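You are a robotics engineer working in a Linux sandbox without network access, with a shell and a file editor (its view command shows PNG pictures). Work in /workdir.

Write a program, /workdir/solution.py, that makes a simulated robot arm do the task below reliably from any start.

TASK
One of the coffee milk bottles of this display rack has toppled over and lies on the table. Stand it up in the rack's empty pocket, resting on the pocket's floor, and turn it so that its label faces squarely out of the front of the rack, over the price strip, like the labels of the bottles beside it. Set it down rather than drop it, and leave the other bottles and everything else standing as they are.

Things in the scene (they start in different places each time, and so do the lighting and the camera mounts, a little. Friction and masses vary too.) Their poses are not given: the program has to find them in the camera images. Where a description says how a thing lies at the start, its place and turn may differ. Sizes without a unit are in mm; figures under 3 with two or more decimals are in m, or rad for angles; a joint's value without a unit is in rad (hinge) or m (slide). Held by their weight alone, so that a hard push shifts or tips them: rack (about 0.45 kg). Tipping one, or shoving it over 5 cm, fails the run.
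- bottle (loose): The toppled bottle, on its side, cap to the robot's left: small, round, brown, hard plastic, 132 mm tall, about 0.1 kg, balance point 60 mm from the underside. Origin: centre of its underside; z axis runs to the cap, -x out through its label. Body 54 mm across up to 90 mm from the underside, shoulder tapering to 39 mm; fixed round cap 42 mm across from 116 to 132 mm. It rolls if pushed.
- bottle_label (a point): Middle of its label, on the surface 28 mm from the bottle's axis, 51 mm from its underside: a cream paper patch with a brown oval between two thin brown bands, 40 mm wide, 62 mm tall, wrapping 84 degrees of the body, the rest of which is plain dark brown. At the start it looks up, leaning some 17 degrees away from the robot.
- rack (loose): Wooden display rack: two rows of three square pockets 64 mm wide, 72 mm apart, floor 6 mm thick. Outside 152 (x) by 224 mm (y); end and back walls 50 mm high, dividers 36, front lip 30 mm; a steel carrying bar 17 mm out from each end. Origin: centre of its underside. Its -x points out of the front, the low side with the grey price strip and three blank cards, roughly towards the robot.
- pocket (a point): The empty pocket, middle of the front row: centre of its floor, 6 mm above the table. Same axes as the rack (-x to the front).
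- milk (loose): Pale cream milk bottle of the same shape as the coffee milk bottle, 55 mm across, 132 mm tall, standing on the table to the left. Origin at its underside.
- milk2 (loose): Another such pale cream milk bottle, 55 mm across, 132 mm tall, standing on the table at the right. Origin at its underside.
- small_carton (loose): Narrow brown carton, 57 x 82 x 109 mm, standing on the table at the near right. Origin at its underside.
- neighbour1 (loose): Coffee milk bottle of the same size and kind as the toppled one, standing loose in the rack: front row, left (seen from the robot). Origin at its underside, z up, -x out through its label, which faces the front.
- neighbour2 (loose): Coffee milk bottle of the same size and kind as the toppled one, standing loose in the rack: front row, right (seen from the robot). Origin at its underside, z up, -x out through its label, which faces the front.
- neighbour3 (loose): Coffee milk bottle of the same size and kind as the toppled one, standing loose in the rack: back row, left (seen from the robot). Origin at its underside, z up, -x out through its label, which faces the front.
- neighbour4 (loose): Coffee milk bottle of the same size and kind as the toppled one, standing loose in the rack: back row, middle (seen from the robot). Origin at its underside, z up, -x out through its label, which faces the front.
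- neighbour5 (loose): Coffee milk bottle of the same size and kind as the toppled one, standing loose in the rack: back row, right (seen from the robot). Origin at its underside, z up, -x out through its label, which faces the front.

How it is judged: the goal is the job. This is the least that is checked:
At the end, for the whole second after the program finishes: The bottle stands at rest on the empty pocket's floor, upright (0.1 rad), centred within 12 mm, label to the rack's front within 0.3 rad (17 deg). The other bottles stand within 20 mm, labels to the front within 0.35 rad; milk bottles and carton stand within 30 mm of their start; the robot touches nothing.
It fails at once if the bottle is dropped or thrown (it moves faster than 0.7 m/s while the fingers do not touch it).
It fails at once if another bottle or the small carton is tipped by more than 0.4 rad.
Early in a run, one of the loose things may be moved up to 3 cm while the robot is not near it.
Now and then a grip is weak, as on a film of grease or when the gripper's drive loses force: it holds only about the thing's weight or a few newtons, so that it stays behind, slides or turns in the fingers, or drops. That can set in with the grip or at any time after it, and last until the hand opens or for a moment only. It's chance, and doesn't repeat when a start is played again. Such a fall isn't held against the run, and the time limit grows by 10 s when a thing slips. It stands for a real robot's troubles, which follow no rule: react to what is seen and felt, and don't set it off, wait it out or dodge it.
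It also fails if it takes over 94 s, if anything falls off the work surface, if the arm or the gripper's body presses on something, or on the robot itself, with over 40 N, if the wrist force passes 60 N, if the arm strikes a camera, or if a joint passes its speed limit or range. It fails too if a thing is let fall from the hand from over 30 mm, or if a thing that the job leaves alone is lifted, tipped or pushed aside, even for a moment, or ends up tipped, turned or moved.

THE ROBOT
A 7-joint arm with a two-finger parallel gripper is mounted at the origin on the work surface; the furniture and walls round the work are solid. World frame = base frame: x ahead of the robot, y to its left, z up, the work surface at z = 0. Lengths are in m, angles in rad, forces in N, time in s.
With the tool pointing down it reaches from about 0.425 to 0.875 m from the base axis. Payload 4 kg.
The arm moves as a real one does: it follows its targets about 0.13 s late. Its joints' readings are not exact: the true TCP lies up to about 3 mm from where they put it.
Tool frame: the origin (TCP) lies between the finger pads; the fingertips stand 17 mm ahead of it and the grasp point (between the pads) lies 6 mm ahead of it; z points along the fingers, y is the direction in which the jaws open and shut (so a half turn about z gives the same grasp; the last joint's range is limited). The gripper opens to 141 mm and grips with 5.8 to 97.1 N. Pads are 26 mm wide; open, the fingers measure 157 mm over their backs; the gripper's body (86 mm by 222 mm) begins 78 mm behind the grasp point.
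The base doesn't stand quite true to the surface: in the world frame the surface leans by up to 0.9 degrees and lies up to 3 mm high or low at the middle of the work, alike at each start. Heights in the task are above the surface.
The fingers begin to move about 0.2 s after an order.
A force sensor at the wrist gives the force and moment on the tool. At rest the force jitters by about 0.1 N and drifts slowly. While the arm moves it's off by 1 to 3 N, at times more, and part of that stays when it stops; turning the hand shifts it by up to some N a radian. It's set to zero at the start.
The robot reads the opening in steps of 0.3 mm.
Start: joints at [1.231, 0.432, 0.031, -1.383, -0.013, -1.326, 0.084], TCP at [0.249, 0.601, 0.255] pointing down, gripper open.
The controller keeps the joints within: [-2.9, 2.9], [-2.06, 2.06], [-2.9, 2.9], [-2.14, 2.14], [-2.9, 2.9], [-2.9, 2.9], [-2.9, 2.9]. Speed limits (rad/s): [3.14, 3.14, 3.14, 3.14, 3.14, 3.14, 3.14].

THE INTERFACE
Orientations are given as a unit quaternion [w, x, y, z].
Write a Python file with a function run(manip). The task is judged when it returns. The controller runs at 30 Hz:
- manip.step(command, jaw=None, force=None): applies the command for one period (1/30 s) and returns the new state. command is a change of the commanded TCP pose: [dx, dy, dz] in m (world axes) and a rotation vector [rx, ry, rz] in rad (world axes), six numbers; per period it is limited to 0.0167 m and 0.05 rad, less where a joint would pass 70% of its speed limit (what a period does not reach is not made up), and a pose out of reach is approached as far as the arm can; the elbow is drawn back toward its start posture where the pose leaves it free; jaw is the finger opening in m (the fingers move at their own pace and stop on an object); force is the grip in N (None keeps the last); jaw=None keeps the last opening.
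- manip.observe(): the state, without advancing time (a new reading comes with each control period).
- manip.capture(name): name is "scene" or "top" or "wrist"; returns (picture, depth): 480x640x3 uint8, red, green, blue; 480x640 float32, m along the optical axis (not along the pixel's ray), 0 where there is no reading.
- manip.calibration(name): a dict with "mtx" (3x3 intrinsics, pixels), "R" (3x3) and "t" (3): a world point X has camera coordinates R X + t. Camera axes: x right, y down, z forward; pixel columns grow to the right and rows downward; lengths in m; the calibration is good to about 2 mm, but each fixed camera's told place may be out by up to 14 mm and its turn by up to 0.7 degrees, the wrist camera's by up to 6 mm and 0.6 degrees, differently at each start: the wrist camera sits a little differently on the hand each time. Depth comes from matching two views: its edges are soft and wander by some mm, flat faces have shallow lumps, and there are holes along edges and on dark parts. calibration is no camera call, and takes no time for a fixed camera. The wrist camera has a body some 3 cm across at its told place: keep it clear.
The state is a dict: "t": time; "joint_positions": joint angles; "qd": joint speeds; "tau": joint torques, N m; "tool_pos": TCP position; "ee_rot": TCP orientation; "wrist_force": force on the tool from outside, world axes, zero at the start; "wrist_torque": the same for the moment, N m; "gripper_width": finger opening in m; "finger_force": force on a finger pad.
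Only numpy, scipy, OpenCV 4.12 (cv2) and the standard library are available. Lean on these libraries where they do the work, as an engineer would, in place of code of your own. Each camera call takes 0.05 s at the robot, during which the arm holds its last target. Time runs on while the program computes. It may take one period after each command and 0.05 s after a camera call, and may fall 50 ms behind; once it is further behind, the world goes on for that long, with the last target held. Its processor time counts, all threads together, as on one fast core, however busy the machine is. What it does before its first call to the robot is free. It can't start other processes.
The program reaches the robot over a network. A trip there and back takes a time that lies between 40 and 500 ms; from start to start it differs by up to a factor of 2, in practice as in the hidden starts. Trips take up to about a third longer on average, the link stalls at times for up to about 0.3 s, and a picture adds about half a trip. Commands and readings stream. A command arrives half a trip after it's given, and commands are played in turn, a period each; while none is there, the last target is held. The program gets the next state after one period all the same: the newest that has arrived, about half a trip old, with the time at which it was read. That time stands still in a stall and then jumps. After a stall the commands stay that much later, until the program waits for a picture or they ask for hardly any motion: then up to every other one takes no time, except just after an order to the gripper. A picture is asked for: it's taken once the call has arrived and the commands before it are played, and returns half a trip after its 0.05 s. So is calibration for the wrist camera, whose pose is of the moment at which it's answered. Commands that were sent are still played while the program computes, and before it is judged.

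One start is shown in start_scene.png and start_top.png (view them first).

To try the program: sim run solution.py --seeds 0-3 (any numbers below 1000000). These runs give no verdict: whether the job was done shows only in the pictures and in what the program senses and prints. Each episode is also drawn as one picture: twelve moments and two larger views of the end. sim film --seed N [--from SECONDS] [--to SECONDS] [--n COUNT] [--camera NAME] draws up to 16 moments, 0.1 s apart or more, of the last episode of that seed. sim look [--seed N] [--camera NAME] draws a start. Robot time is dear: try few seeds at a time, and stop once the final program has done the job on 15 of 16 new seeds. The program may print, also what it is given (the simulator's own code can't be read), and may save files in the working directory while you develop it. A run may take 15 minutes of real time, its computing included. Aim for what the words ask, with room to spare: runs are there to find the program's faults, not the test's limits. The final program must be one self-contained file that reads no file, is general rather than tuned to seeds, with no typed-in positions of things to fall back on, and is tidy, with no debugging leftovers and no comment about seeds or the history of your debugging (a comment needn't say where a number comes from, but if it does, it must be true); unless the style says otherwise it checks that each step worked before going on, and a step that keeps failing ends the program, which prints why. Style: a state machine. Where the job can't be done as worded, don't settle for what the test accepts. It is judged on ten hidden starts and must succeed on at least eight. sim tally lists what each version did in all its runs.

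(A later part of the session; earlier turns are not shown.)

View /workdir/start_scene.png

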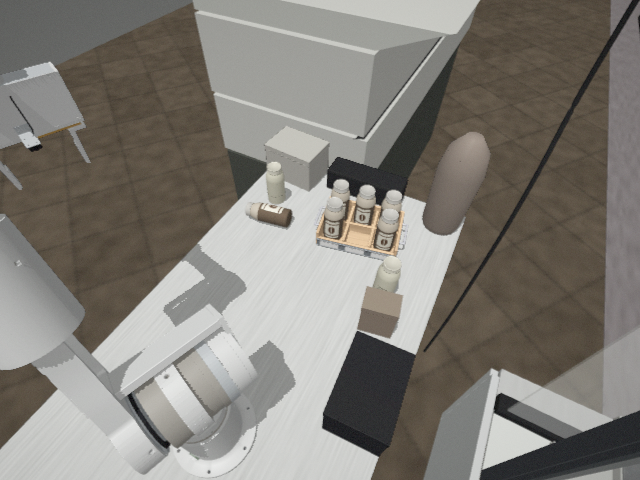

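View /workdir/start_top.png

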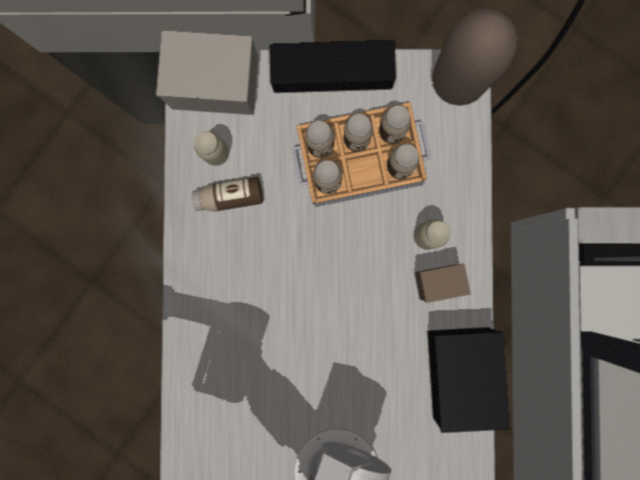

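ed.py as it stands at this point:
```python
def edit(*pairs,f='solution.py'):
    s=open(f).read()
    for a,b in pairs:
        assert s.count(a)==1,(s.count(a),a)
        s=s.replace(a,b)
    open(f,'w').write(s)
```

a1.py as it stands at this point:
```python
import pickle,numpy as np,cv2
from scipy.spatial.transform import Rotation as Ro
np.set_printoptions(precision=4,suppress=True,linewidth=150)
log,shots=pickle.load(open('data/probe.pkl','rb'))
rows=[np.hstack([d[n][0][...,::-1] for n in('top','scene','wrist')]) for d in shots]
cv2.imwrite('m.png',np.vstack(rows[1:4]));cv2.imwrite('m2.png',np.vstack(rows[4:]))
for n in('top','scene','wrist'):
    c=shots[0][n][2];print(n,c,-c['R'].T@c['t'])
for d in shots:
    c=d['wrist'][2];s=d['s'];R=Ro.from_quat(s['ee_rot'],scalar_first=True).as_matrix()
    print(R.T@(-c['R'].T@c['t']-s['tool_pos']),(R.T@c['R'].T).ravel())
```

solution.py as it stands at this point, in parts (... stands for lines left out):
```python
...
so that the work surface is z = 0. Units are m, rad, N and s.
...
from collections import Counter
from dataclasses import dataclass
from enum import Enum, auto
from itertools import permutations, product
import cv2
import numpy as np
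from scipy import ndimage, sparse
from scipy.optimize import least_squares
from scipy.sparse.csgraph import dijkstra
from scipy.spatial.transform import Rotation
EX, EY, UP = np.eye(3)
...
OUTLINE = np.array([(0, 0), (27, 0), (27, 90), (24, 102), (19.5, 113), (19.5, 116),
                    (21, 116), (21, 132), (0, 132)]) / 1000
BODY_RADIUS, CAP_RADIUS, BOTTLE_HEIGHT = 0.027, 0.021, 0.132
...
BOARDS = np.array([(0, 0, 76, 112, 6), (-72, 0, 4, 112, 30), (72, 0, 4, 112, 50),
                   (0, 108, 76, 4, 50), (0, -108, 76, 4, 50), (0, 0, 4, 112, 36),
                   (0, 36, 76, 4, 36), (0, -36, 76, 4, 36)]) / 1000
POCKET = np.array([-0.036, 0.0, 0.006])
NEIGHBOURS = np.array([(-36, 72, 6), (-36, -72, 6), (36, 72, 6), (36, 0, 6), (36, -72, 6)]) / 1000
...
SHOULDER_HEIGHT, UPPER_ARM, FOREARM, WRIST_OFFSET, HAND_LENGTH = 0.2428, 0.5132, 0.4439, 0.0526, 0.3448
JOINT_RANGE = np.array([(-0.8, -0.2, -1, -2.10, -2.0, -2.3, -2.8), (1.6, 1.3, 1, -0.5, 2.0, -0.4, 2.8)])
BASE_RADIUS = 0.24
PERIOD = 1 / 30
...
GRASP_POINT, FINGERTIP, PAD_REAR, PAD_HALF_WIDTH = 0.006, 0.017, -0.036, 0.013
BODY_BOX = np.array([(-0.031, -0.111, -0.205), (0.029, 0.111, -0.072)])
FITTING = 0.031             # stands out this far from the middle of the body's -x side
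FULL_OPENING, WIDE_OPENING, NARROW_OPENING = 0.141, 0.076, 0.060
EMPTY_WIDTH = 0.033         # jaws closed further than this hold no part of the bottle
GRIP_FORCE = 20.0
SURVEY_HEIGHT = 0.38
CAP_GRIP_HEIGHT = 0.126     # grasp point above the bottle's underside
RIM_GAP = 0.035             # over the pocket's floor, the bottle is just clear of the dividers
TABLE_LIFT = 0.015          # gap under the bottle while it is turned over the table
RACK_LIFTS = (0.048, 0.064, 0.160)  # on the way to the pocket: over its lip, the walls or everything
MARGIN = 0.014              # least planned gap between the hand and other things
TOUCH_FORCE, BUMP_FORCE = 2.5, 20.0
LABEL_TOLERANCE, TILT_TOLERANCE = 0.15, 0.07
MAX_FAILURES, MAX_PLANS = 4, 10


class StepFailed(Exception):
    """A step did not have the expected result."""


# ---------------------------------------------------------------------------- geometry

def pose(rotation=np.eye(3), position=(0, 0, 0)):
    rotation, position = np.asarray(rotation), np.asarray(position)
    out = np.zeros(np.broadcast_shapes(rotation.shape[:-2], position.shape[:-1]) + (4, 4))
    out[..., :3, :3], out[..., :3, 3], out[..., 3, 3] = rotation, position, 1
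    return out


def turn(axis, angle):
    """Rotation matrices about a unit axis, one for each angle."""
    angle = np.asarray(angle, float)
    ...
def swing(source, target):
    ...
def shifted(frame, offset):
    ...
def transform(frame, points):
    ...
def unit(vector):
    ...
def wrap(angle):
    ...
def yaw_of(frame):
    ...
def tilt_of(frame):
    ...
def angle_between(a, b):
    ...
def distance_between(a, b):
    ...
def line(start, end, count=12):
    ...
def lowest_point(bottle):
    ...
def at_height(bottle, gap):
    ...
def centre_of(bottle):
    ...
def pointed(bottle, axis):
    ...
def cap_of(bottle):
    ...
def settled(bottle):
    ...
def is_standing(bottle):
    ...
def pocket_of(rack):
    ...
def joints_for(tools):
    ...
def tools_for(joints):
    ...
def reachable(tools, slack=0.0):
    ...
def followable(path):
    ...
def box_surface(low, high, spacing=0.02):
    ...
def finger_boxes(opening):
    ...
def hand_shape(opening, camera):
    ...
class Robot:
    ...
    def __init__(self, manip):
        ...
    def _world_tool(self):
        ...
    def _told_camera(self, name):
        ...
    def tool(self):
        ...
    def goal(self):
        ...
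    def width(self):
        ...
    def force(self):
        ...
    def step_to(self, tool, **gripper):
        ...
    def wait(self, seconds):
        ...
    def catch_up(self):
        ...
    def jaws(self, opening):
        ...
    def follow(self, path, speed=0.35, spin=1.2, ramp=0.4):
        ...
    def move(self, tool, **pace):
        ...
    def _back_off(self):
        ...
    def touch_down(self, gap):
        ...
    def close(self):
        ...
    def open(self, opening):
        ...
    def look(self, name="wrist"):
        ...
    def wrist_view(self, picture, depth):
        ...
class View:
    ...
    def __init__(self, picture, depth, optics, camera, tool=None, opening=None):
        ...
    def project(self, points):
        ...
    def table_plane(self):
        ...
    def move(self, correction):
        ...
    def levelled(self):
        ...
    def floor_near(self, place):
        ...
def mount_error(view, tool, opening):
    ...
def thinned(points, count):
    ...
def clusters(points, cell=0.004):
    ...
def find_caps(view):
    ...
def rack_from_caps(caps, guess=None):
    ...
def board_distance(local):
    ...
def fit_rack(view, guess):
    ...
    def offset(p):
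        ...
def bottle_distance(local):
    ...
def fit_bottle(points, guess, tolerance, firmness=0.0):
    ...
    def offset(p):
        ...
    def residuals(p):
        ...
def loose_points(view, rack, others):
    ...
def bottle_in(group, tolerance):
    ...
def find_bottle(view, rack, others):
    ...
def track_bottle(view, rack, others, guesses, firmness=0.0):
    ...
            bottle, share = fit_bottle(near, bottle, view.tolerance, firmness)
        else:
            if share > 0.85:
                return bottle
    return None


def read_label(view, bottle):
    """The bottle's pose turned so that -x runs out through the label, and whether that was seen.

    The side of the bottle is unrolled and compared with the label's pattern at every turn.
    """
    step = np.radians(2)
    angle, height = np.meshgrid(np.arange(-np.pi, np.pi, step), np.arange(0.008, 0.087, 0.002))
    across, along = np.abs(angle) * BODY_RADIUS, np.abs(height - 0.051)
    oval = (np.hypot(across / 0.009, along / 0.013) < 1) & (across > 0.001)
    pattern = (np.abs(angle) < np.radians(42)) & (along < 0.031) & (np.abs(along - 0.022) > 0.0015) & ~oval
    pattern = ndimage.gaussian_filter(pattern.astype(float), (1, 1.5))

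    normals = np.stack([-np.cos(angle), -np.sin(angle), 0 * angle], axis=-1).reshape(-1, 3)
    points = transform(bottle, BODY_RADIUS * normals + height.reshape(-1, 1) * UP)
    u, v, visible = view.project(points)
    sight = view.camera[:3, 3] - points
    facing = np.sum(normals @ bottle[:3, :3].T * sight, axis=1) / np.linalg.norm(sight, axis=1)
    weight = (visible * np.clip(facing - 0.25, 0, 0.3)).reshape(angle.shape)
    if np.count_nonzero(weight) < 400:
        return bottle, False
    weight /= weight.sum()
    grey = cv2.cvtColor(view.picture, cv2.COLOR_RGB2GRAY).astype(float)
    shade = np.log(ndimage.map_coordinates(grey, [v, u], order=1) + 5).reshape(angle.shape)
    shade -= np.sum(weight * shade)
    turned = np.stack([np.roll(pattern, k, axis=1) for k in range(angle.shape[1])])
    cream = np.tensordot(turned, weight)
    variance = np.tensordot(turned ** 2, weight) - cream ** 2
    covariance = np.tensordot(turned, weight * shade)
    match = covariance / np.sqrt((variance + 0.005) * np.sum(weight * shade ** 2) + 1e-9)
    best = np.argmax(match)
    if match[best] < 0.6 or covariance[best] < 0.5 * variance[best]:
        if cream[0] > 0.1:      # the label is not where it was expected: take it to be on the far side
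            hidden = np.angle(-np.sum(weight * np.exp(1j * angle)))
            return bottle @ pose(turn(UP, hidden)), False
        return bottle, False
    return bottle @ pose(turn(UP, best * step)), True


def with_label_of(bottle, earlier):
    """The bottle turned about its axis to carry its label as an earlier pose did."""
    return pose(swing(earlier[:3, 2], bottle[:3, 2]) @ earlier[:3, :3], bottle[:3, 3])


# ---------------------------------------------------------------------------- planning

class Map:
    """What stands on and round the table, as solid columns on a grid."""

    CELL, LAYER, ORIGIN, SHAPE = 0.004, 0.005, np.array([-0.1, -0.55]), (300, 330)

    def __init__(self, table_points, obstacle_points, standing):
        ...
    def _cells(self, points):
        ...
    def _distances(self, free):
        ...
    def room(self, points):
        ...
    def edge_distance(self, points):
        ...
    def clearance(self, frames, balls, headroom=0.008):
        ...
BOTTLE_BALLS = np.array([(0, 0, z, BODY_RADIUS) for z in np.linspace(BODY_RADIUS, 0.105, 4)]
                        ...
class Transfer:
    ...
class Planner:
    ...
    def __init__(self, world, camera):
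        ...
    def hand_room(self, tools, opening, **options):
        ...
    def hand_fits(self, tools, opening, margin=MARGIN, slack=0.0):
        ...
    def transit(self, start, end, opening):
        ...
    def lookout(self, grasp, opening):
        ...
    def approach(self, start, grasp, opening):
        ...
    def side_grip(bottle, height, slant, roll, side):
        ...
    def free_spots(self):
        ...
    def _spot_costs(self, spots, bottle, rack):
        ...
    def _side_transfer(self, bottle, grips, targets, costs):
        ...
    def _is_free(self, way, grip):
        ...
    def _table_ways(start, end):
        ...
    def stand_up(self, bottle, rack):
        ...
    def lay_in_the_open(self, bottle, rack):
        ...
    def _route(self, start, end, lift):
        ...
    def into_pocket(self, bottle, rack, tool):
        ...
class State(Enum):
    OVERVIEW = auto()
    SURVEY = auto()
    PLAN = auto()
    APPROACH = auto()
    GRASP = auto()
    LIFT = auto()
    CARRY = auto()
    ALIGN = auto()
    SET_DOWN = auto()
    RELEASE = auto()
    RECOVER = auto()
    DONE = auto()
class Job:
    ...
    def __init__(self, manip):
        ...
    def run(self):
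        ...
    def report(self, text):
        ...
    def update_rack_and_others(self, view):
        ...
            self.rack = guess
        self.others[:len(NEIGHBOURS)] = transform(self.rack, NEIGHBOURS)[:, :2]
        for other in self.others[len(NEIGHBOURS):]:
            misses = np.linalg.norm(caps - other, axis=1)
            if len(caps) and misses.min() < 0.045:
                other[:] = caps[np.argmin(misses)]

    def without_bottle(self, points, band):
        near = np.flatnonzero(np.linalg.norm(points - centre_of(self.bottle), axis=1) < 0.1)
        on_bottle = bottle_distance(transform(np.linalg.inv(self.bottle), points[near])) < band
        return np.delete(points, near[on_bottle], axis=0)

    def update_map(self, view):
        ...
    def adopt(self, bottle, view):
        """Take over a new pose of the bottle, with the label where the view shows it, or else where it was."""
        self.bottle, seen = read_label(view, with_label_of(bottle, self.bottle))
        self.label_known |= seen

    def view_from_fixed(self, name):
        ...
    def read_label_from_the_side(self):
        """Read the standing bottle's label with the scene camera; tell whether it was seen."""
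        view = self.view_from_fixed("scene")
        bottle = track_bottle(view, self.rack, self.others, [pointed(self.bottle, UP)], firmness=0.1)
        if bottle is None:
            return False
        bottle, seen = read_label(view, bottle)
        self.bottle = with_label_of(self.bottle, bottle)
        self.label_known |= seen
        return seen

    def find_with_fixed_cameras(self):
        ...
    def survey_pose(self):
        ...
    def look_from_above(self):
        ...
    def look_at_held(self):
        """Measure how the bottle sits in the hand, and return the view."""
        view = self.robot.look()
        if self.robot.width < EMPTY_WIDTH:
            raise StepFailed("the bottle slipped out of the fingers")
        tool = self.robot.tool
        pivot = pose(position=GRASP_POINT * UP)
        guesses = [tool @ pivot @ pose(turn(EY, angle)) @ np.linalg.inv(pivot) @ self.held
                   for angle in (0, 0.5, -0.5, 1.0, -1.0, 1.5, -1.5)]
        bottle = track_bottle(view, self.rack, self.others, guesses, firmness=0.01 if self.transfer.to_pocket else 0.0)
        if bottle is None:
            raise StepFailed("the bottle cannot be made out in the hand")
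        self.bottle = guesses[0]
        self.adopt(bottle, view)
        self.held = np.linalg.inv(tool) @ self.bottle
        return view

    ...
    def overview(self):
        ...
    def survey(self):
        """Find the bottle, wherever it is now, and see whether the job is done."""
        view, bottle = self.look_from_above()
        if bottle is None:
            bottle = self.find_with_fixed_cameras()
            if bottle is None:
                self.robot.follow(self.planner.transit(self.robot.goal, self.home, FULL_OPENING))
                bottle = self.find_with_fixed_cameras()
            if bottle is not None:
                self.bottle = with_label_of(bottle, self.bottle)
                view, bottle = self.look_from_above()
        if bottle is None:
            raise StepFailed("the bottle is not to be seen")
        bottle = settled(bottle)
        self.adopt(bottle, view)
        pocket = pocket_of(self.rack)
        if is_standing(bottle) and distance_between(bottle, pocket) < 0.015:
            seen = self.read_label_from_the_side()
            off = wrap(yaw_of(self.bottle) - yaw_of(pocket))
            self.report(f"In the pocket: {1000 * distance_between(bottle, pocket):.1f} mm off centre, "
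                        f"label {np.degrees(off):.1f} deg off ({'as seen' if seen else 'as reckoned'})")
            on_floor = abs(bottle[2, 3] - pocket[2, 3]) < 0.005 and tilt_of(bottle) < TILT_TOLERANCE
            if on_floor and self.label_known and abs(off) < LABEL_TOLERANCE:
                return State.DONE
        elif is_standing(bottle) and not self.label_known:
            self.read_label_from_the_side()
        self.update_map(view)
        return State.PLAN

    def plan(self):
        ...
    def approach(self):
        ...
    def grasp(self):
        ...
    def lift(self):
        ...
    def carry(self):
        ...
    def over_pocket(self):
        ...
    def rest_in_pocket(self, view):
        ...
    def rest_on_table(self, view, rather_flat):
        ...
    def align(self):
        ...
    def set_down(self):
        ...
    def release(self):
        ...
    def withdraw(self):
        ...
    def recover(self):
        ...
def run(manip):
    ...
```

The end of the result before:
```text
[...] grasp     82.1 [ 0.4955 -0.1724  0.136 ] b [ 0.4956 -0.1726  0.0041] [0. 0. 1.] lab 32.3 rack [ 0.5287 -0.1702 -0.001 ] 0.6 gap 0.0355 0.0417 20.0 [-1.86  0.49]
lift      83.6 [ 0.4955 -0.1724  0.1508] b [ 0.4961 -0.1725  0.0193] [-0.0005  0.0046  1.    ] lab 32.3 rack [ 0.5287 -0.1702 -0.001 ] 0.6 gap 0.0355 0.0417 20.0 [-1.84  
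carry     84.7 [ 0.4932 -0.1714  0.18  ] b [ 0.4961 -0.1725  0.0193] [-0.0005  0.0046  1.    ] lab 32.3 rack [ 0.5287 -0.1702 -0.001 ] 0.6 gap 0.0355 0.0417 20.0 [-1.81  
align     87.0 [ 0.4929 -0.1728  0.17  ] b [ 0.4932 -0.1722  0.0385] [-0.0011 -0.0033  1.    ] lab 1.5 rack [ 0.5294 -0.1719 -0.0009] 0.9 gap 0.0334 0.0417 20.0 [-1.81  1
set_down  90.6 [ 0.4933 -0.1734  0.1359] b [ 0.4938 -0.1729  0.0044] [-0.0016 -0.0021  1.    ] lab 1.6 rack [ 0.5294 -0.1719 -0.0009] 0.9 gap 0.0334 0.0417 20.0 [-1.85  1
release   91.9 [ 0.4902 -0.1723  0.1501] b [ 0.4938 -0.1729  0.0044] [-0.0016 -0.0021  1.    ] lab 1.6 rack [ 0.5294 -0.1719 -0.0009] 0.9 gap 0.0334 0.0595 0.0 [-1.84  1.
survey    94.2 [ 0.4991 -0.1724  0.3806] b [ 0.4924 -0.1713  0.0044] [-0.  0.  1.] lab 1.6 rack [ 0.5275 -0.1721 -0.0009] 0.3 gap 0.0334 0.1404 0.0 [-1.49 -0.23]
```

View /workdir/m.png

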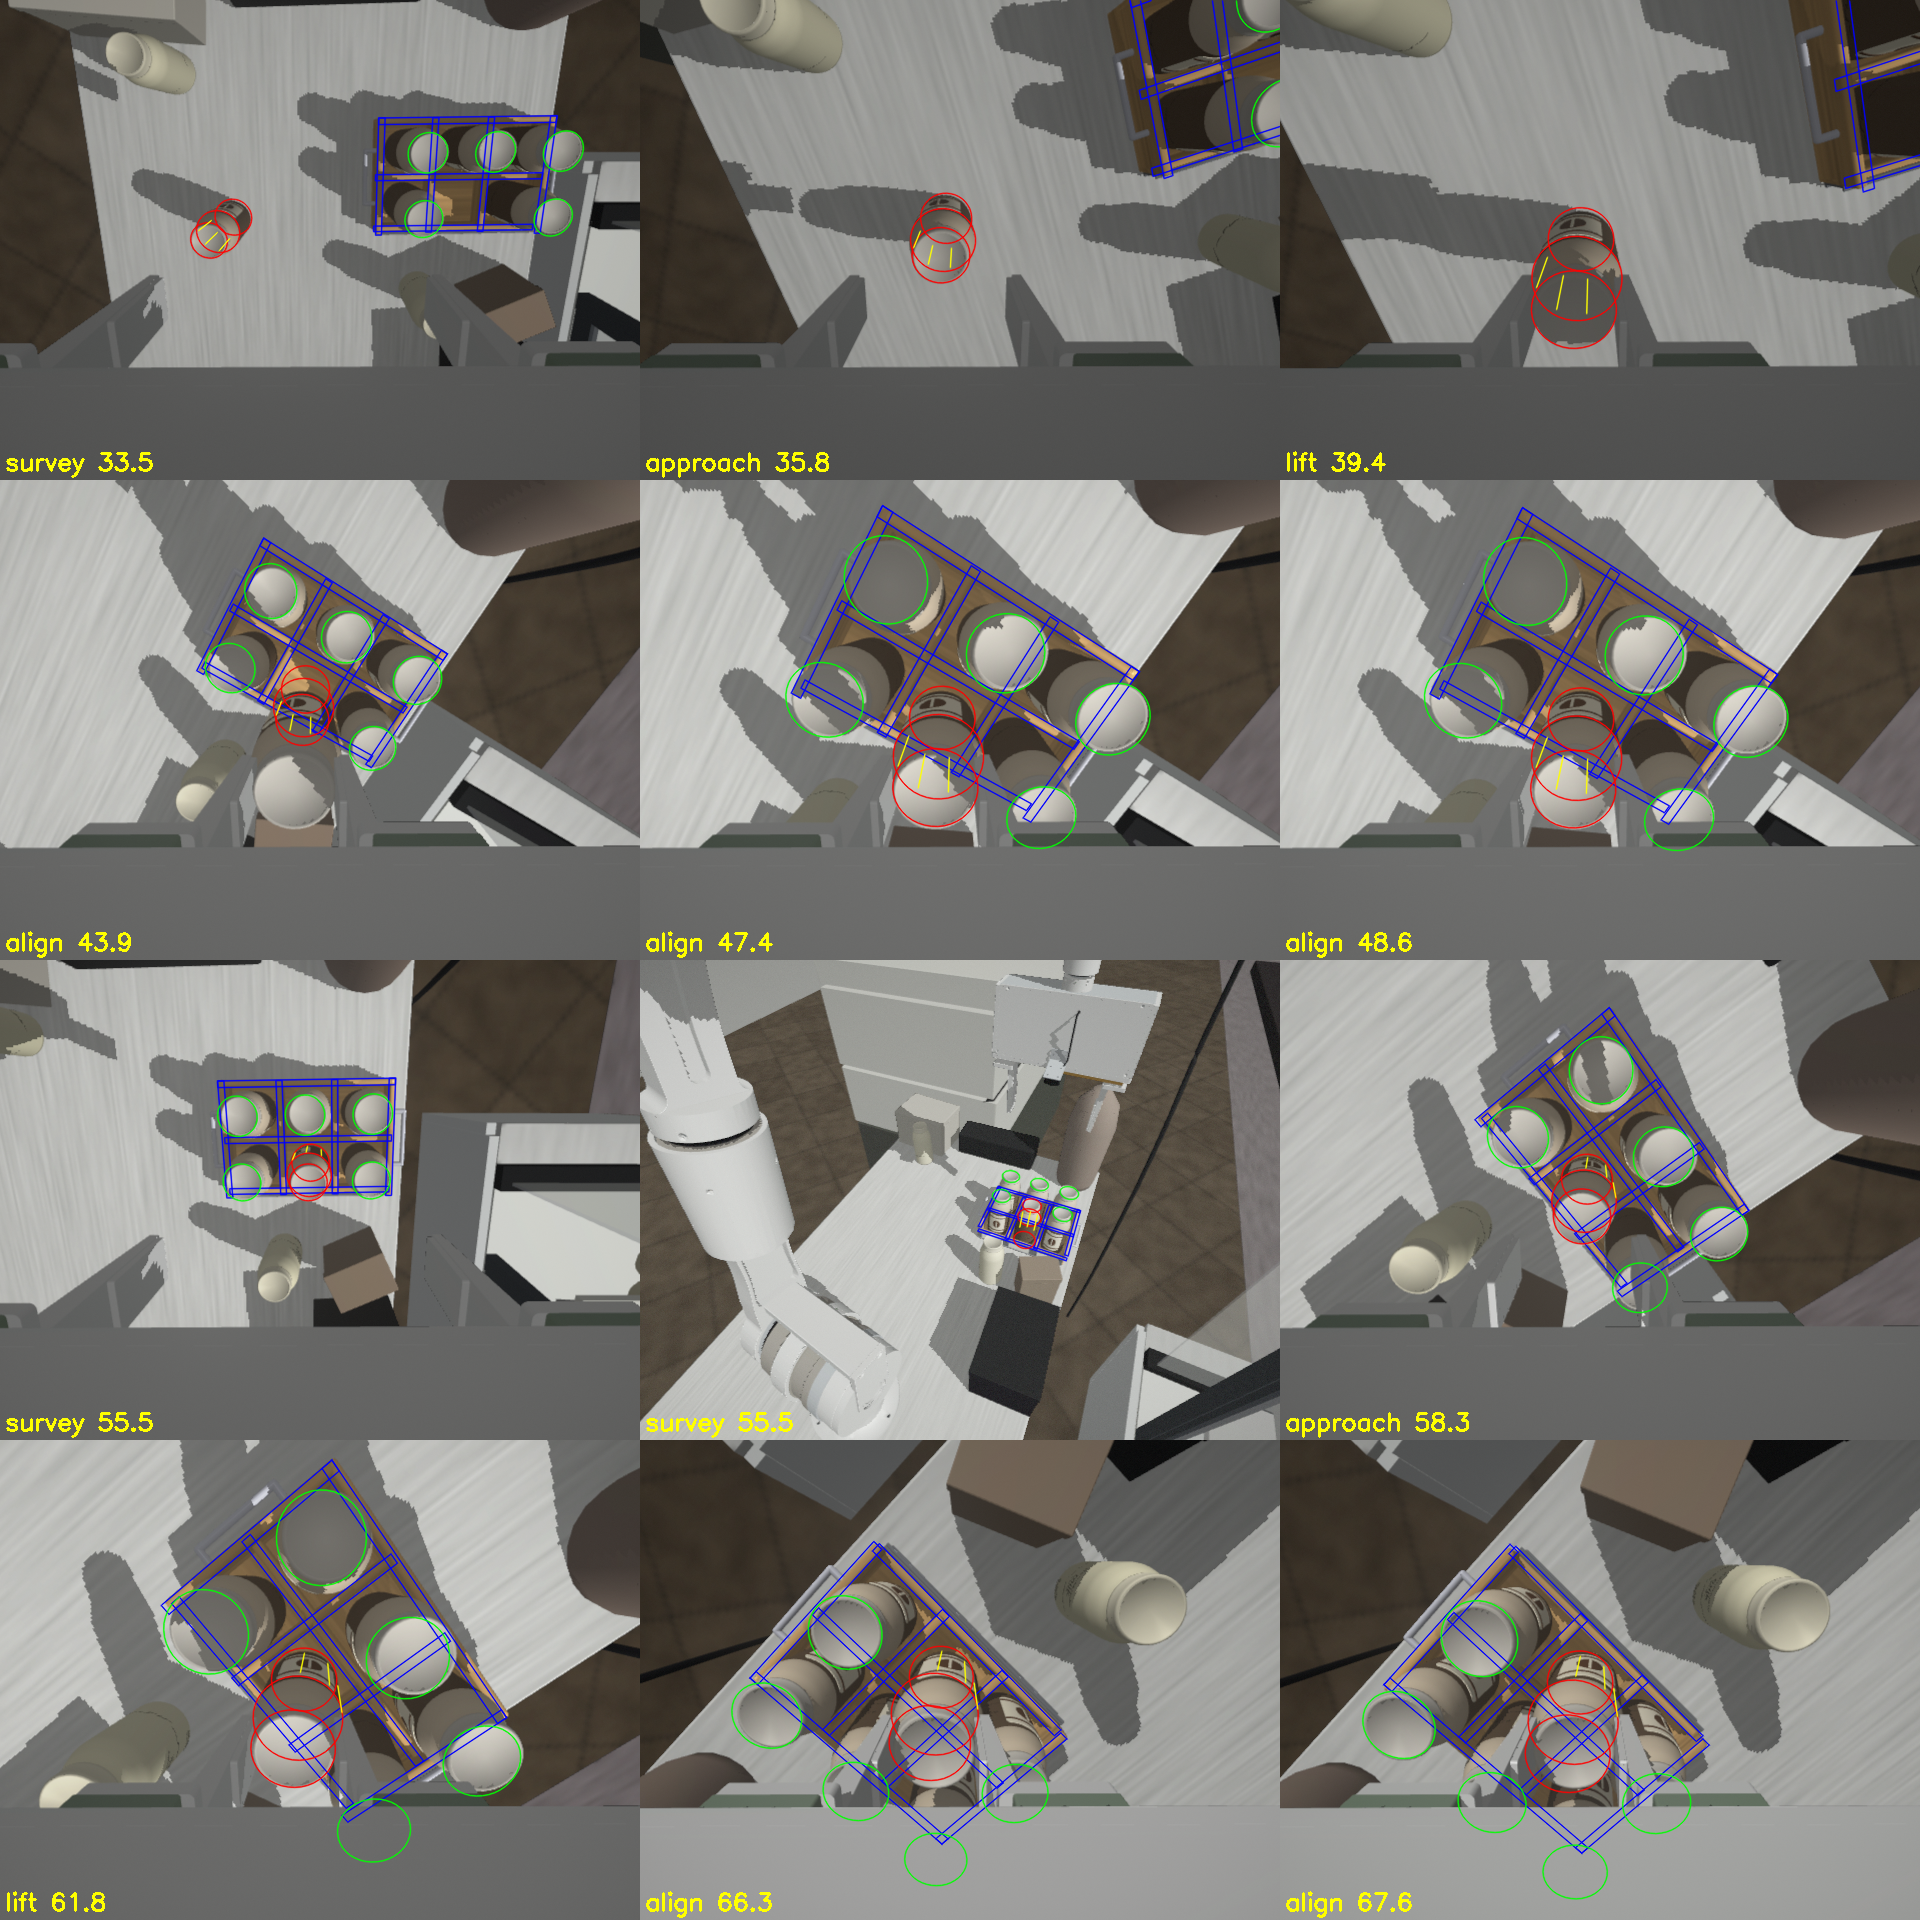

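```bash
cd /workdir; cat > lab.py <<'E'
import pickle,glob,numpy as np,cv2,sys
import solution as S
from solution import *
def samples():
    out=[]
    def nb(v,kind,rack=None):
        r=rack_from_caps(find_caps(v),rack)
        if r is None:print('no rack',kind);return
        N=transform(r,NEIGHBOURS)
        for k in (0,1):
            b=track_bottle(v,shifted(r,[0,0,0]) @ pose(position=NEIGHBOURS[k]-POCKET) if 0 else r,np.delete(N[:,:2],k,0),[pose(r[:3,:3],N[k])],firmness=.1)
            if b is None:print('no track',kind);continue
            out.append((kind,v,b))
    for f in sorted(glob.glob('data/p2_*')):
        _,d=pickle.load(open(f,'rb'));c=d['scene'][2];nb(View(*d['scene'][:2],c['mtx'],np.linalg.inv(pose(c['R'],c['t']))).levelled(),'nb')
    _,sh=pickle.load(open('data/probe.pkl','rb'))
    for d in sh[:3]:
        c=d['scene'][2];nb(View(*d['scene'][:2],c['mtx'],np.linalg.inv(pose(c['R'],c['t']))).levelled(),'nb0')
    for f in sorted(glob.glob('data/run_*')):
        for l in pickle.load(open(f,'rb'))['looks']:
            if l['name']=='scene':
                v=View(l['im'],l['depth'],l['optics'],l['camera']);b=track_bottle(v,l['rack'],l['others'],[l['bottle']],firmness=.1)
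                if b is not None:out.append(('sc'+f[9:14],v,b))
    return out
def unroll(v,b):
    a,h=np.meshgrid(np.arange(-np.pi,np.pi,np.radians(2)),np.arange(0,.11,.002));n=np.stack([-np.cos(a),-np.sin(a),0*a],-1).reshape(-1,3)
    P=transform(b,np.interp(h.reshape(-1,1),OUTLINE[1:-1,1],OUTLINE[1:-1,0])*n+h.reshape(-1,1)*UP);u,w,vis=v.project(P);s=v.camera[:3,3]-P;f=np.sum(n@b[:3,:3].T*s,1)>0
    im=cv2.remap(v.picture,u.reshape(a.shape).astype('f4'),w.reshape(a.shape).astype('f4'),cv2.INTER_LINEAR)[...,::-1].copy();im[~(f&vis).reshape(a.shape)]=(80,0,0)
    return cv2.resize(im[::-1],None,fx=2,fy=3,interpolation=0)
if __name__=='__main__':
    O=[]
    for kind,v,b in samples():
        r,seen=read_label(v,b);o=unroll(v,b);cv2.putText(o,f"{kind} {np.degrees(wrap(yaw_of(r)-yaw_of(b))):.0f} {seen}",(2,14),0,.5,(0,255,255));O.append(o)
    while len(O)%5:O.append(O[0]*0)
    cv2.imwrite('m.png',np.vstack([np.hstack(O[i:i+5]) for i in range(0,len(O),5)]))
E
python3 lab.py
```

View /workdir/m.png

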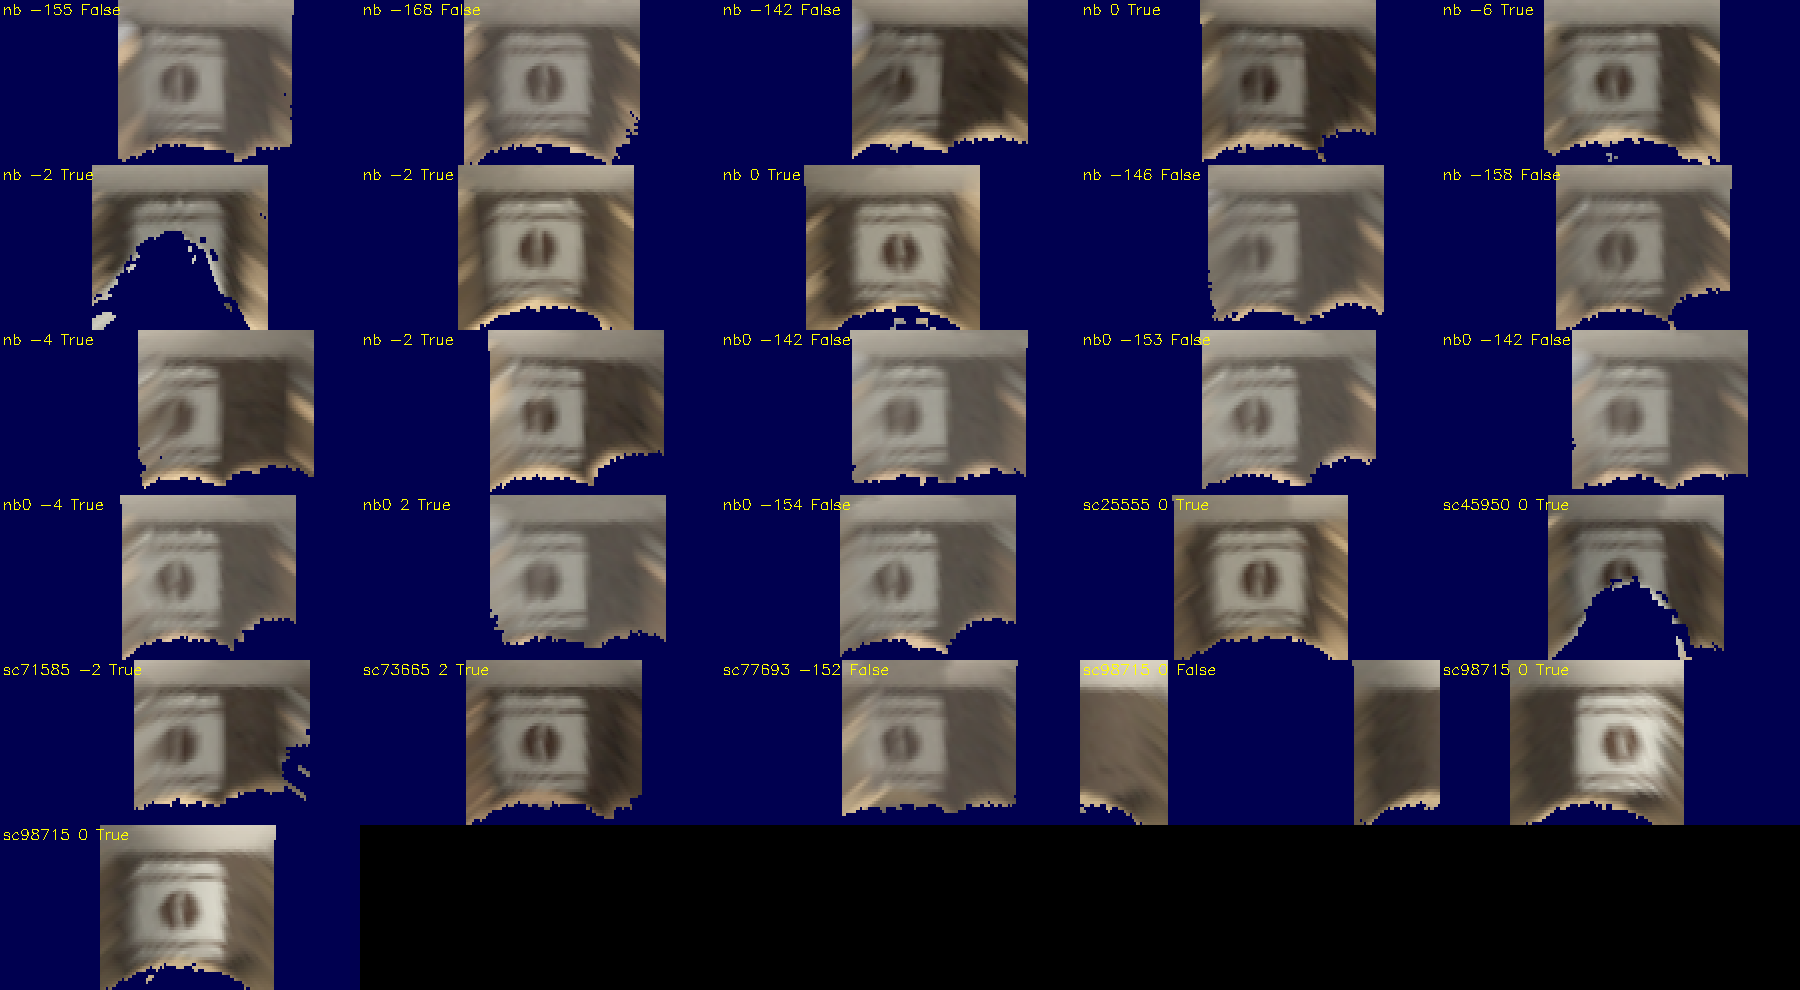

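```bash
cd /workdir; python3 - <<'E'
from ed import edit
s=open('solution.py').read()
def cut(a,b):return s[s.index(a):s.index(b)]
edit((cut("def read_label(view","def with_label_of"),'''def read_label(view, bottle):
    """What the view tells of the label, and the bottle's pose turned so that -x runs out through it.

    The side of the bottle is unrolled and compared with the label's pattern at every turn.
    """
    step, pitch = np.radians(2), 0.002
    angle, height = np.meshgrid(np.arange(-np.pi, np.pi, step), np.arange(0.016, 0.085, pitch))
    normals = np.stack([-np.cos(angle), -np.sin(angle), 0 * angle], axis=-1)
    u, v, visible = view.project(transform(bottle, (BODY_RADIUS * normals + height[..., None] * UP).reshape(-1, 3)))
    eye = transform(np.linalg.inv(bottle), view.camera[None, :3, 3])[0] - 0.051 * UP
    distance, offset = np.linalg.norm(eye), np.hypot(*eye[:2])
    squareness = (offset - BODY_RADIUS) / distance      # 1 from abeam, 0 along the bottle
    facing = (normals @ eye - BODY_RADIUS) / max(offset - BODY_RADIUS, 1e-3)
    weight = visible.reshape(angle.shape) * np.clip(facing - 0.4, 0, 0.3)
    if squareness < 0.15 or np.count_nonzero(weight) < 400:
        return Label.UNCLEAR, bottle
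    weight /= weight.sum()
    pale = 2.0 * view.picture[..., 2] - view.picture[..., 0]    # high for cream, low for brown and wood
    shade = ndimage.map_coordinates(pale, [v, u], order=1).reshape(angle.shape)
    shade -= np.sum(weight * shade)

    def correlate(image, pattern):
        return np.fft.irfft(np.fft.rfft(image) * np.fft.rfft(pattern).conj()).sum(axis=0)

    pixel = distance / view.optics[0, 0]
    across, results = np.abs(angle) * BODY_RADIUS, []
    for middle in 0.051 + np.array([0, -1, 1, -2, 2]) * 0.0012 / squareness:
        along = np.abs(height - middle)
        oval = (np.hypot(across / 0.009, along / 0.013) < 1) & (across > 0.001)
        pattern = (np.abs(angle) < np.radians(42)) & (along < 0.031) & (np.abs(along - 0.022) > 0.0015) & ~oval
        pattern = ndimage.gaussian_filter(pattern.astype(float), (0.5 + 0.6 * pixel / squareness / pitch, 2))
        cream = correlate(weight, pattern)
        variance = correlate(weight, pattern ** 2) - cream ** 2 + 0.005
        covariance = correlate(weight * shade, pattern)
        match = covariance / np.sqrt(variance * np.sum(weight * shade ** 2) + 1e-9)
        best = np.argmax(match)
        results.append((match[best], covariance[best] / variance[best], cream[best], best * step))
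    match, contrast, share, found = max(results)
    if match > 0.7 and contrast > 25 and share > 0.1:
        return (Label.CLEAR if squareness > 0.45 else Label.GLIMPSED), bottle @ pose(turn(UP, found))
    if squareness > 0.45 and cream[0] > 0.2 and covariance[0] / variance[0] < 12:
        return Label.MISSING, bottle @ pose(turn(UP, np.angle(-np.sum(weight * np.exp(1j * angle)))))
    return Label.UNCLEAR, bottle


'''),
("class StepFailed(Exception):\n    \"\"\"A step did not have the expected result.\"\"\"\n",'''class StepFailed(Exception):
    """A step did not have the expected result."""


class Label(Enum):
    CLEAR = "seen"
    GLIMPSED = "seen at a glancing angle"
    MISSING = "not where it was expected, so taken to be on the far side"
    UNCLEAR = "not to be made out"
'''),
('''        self.bottle, seen = read_label(view, with_label_of(bottle, self.bottle))
        self.label_known |= seen
''','''        self.bottle = with_label_of(bottle, self.bottle)
        self.update_label(view, self.bottle)

    def update_label(self, view, bottle):
        """Read the label off the bottle where the view has it; a glimpse does not overrule what is known."""
        sighting, bottle = read_label(view, bottle)
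        if sighting in (Label.CLEAR, Label.MISSING) or (sighting is Label.GLIMPSED and not self.label_known):
            self.bottle = with_label_of(self.bottle, bottle)
            self.label_known = sighting is not Label.MISSING
        return sighting
'''),
(cut('''        """Read the standing bottle's label with''','''    def without_bottle''') if 0 else '''        if bottle is None:
            return False
        bottle, seen = read_label(view, bottle)
        self.bottle = with_label_of(self.bottle, bottle)
        self.label_known |= seen
        return seen
''','''        return Label.UNCLEAR if bottle is None else self.update_label(view, bottle)
'''),
('''with the scene camera; tell whether it was seen."""''','''with the scene camera."""'''),
("            seen = self.read_label_from_the_side()","            sighting = self.read_label_from_the_side()"),
("({'as seen' if seen else 'as reckoned'})","({sighting.value})"),
)
E
cat > lab2.py <<'E'
from lab import *
import re
src=open('solution.py').read();src=src[src.index("def read_label(view"):src.index("def with_label_of")].replace("    if match > 0.7","    global DBG;DBG=np.round([squareness,match,contrast,share,np.degrees(wrap(found)),cream[0],covariance[0]/variance[0]],2)\n    if match > 0.7")
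exec(src);np.set_printoptions(suppress=True)
S_=samples()
for f in sorted(glob.glob('data/run_*')):
    L=pickle.load(open(f,'rb'))['looks']
    for l in L:
        if l['name']=='wrist' and l['state'] in('overview','survey','approach','lift') and l.get('bottle') is not None:S_.append((f[9:14]+l['state'],View(l['im'],l['depth'],l['optics'],l['camera']),l['bottle']))
for kind,v,b in S_:
    DBG=None;s,r=read_label(v,b)
    if DBG is not None:print(f'{kind:15}{s.name:9}',DBG)
E
python3 lab2.py
```

```text
nb             CLEAR     [ 0.64  0.92 65.47  0.42  0.    0.42 65.47]
nb             CLEAR     [ 0.61  0.89 68.21  0.5   4.    0.49 58.23]
nb             CLEAR     [ 0.67  0.85 68.71  0.31 -4.    0.33 63.62]
nb             CLEAR     [ 0.62  0.86 65.88  0.41  0.    0.41 62.82]
nb             CLEAR     [ 0.64  0.88 79.18  0.47 -6.    0.49 67.21]
nb             CLEAR     [ 0.64  0.75 78.44  0.47 -2.    0.51 67.2 ]
nb             CLEAR     [ 0.64  0.88 86.19  0.5  -2.    0.5  77.09]
nb             CLEAR     [ 0.65  0.9  89.4   0.5   0.    0.5  71.66]
nb             CLEAR     [ 0.64  0.92 58.02  0.32 -6.    0.36 47.9 ]
nb             CLEAR     [ 0.6   0.88 55.58  0.43 -2.    0.42 52.18]
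nb             CLEAR     [ 0.69  0.93 94.23  0.28 -4.    0.33 80.15]
nb             CLEAR     [ 0.64  0.91 93.71  0.36  0.    0.36 86.81]
nb0            CLEAR     [ 0.68  0.92 72.4   0.35  2.    0.33 66.1 ]
nb0            CLEAR     [ 0.64  0.9  74.09  0.35 -8.    0.41 55.82]
nb0            CLEAR     [ 0.69  0.92 74.08  0.36  4.    0.36 61.74]
nb0            CLEAR     [ 0.64  0.92 75.01  0.38 -4.    0.41 64.15]
nb0            CLEAR     [ 0.69  0.93 72.64  0.35  2.    0.34 65.03]
nb0            CLEAR     [ 0.64  0.91 74.19  0.37 -6.    0.41 57.26]
sc25555        CLEAR     [ 0.64  0.89 86.22  0.51  0.    0.51 79.55]
sc45950        CLEAR     [ 0.61  0.85 80.28  0.48  0.    0.48 80.28]
sc71585        CLEAR     [ 0.65  0.91 94.3   0.32 -2.    0.33 89.75]
sc73665        CLEAR     [ 0.63  0.9  85.15  0.49  2.    0.48 79.61]
sc77693        CLEAR     [ 0.63  0.94 64.62  0.4   0.    0.4  61.62]
sc98715        UNCLEAR   [   0.61    0.55   14.43    0.37 -146.     -0.      0.  ]
sc98715        CLEAR     [  0.61   0.93 143.4    0.43   0.     0.44 137.93]
sc98715        CLEAR     [  0.61   0.78 101.72   0.51   2.     0.5   90.43]
25555overview  CLEAR     [  0.93   0.9  112.77   0.54   0.     0.54  56.29]
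25555approach  CLEAR     [  0.88   0.88 138.51   0.43   2.     0.44  93.96]
25555lift      CLEAR     [  0.86   0.8  134.76   0.47   0.     0.51  91.32]
25555approach  CLEAR     [ 0.84  0.89 85.52  0.52  0.    0.52 41.9 ]
25555lift      CLEAR     [ 0.81  0.88 97.17  0.46  0.    0.5  59.65]
25555survey    GLIMPSED  [ 0.37  0.92 47.38  0.29  0.    0.29 41.4 ]
25555approach  UNCLEAR   [ 0.16  0.67 30.48  0.18  0.    0.16 26.53]
25555lift      GLIMPSED  [ 0.23  0.73 35.11  0.21  0.    0.17 35.76]
45950overview  CLEAR     [  0.94   0.86 166.98   0.55   0.     0.55  90.52]
45950approach  CLEAR     [  0.88   0.84 100.88   0.51   0.     0.51  68.71]
45950approach  CLEAR     [ 0.89  0.88 95.19  0.51  0.    0.51 58.99]
45950lift      CLEAR     [  0.79   0.89 105.92   0.47   0.     0.5   68.58]
45950approach  CLEAR     [  0.84   0.88 134.62   0.52   0.     0.52  68.83]
45950lift      CLEAR     [  0.81   0.85 138.06   0.46   2.     0.52  83.67]
45950survey    GLIMPSED  [ 0.34  0.81 53.52  0.52  0.    0.52 44.67]
45950approach  UNCLEAR   [  0.18   0.34  45.04   0.46 124.     0.    -0.  ]
45950lift      UNCLEAR   [   0.23    0.27   10.61    0.15 -180.      0.     -0.  ]
71585overview  CLEAR     [  0.93   0.85 138.59   0.55   0.     0.55  77.48]
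71585approach  CLEAR     [  0.83   0.87 129.47   0.52   0.     0.52  69.98]
71585lift      CLEAR     [  0.81   0.87 132.8    0.47   0.     0.51  88.22]
71585survey    UNCLEAR   [  0.37   0.32   3.03   0.05 -34.    -0.    -0.  ]
71585approach  UNCLEAR   [  0.17   0.31  27.1    0.12 -38.     0.     0.  ]
71585lift      UNCLEAR   [  0.23   0.33  17.88   0.15 -38.     0.     0.  ]
73665overview  CLEAR     [  0.94   0.9  141.36   0.55   0.     0.55  67.54]
73665approach  CLEAR     [  0.79   0.91 132.08   0.39   0.     0.42 101.54]
73665approach  CLEAR     [  0.8    0.91 135.17   0.41   0.     0.44 100.9 ]
73665lift      CLEAR     [  0.65   0.81 111.89   0.43   0.     0.45  73.87]
73665survey    UNCLEAR   [   0.26    0.35   15.66    0.3  -130.      0.      0.  ]
73665approach  UNCLEAR   [  0.16   0.34  22.07   0.12 142.    -0.     0.  ]
73665lift      UNCLEAR   [  0.24   0.3   11.62   0.3  -90.    -0.     0.  ]
77693overview  CLEAR     [  0.92   0.87 131.57   0.5    0.     0.5   82.8 ]
77693approach  CLEAR     [  0.73   0.88 119.33   0.48   0.     0.52  93.05]
77693lift      CLEAR     [  0.73   0.87 110.47   0.48   0.     0.52  54.97]
77693survey    GLIMPSED  [ 0.26  0.87 43.77  0.34  0.    0.31 42.32]
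77693approach  UNCLEAR   [  0.18   0.3   10.61   0.47 164.     0.    -0.  ]
77693lift      UNCLEAR   [  0.24   0.18   3.82   0.46 168.    -0.    -0.  ]
98715overview  CLEAR     [  0.94   0.89 103.67   0.53   0.     0.53  53.98]
98715approach  CLEAR     [ 0.76  0.87 92.35  0.48  0.    0.52 71.28]
98715lift      CLEAR     [ 0.61  0.83 85.28  0.48  0.    0.46 57.29]
98715approach  CLEAR     [ 0.83  0.85 88.85  0.53  0.    0.53 42.88]
98715lift      CLEAR     [ 0.8   0.86 92.47  0.47  0.    0.51 65.44]
98715survey    GLIMPSED  [   0.27    0.84   40.18    0.37 -142.     -0.      0.  ]
98715approach  UNCLEAR   [  0.16   0.37  20.33   0.29 160.    -0.     0.  ]
98715lift      UNCLEAR   [   0.21    0.65   37.22    0.51 -142.      0.      0.  ]
98715approach  GLIMPSED  [ 0.16  0.85 56.88  0.57 32.    0.3  10.07]
98715lift      GLIMPSED  [ 0.21  0.8  63.85  0.56 32.    0.32  6.99]
98715approach  UNCLEAR   [ 0.15  0.46  4.75  0.45 84.    0.    2.56]
98715lift      UNCLEAR   [ 0.22  0.51  9.29  0.03 12.    0.    4.21]
```

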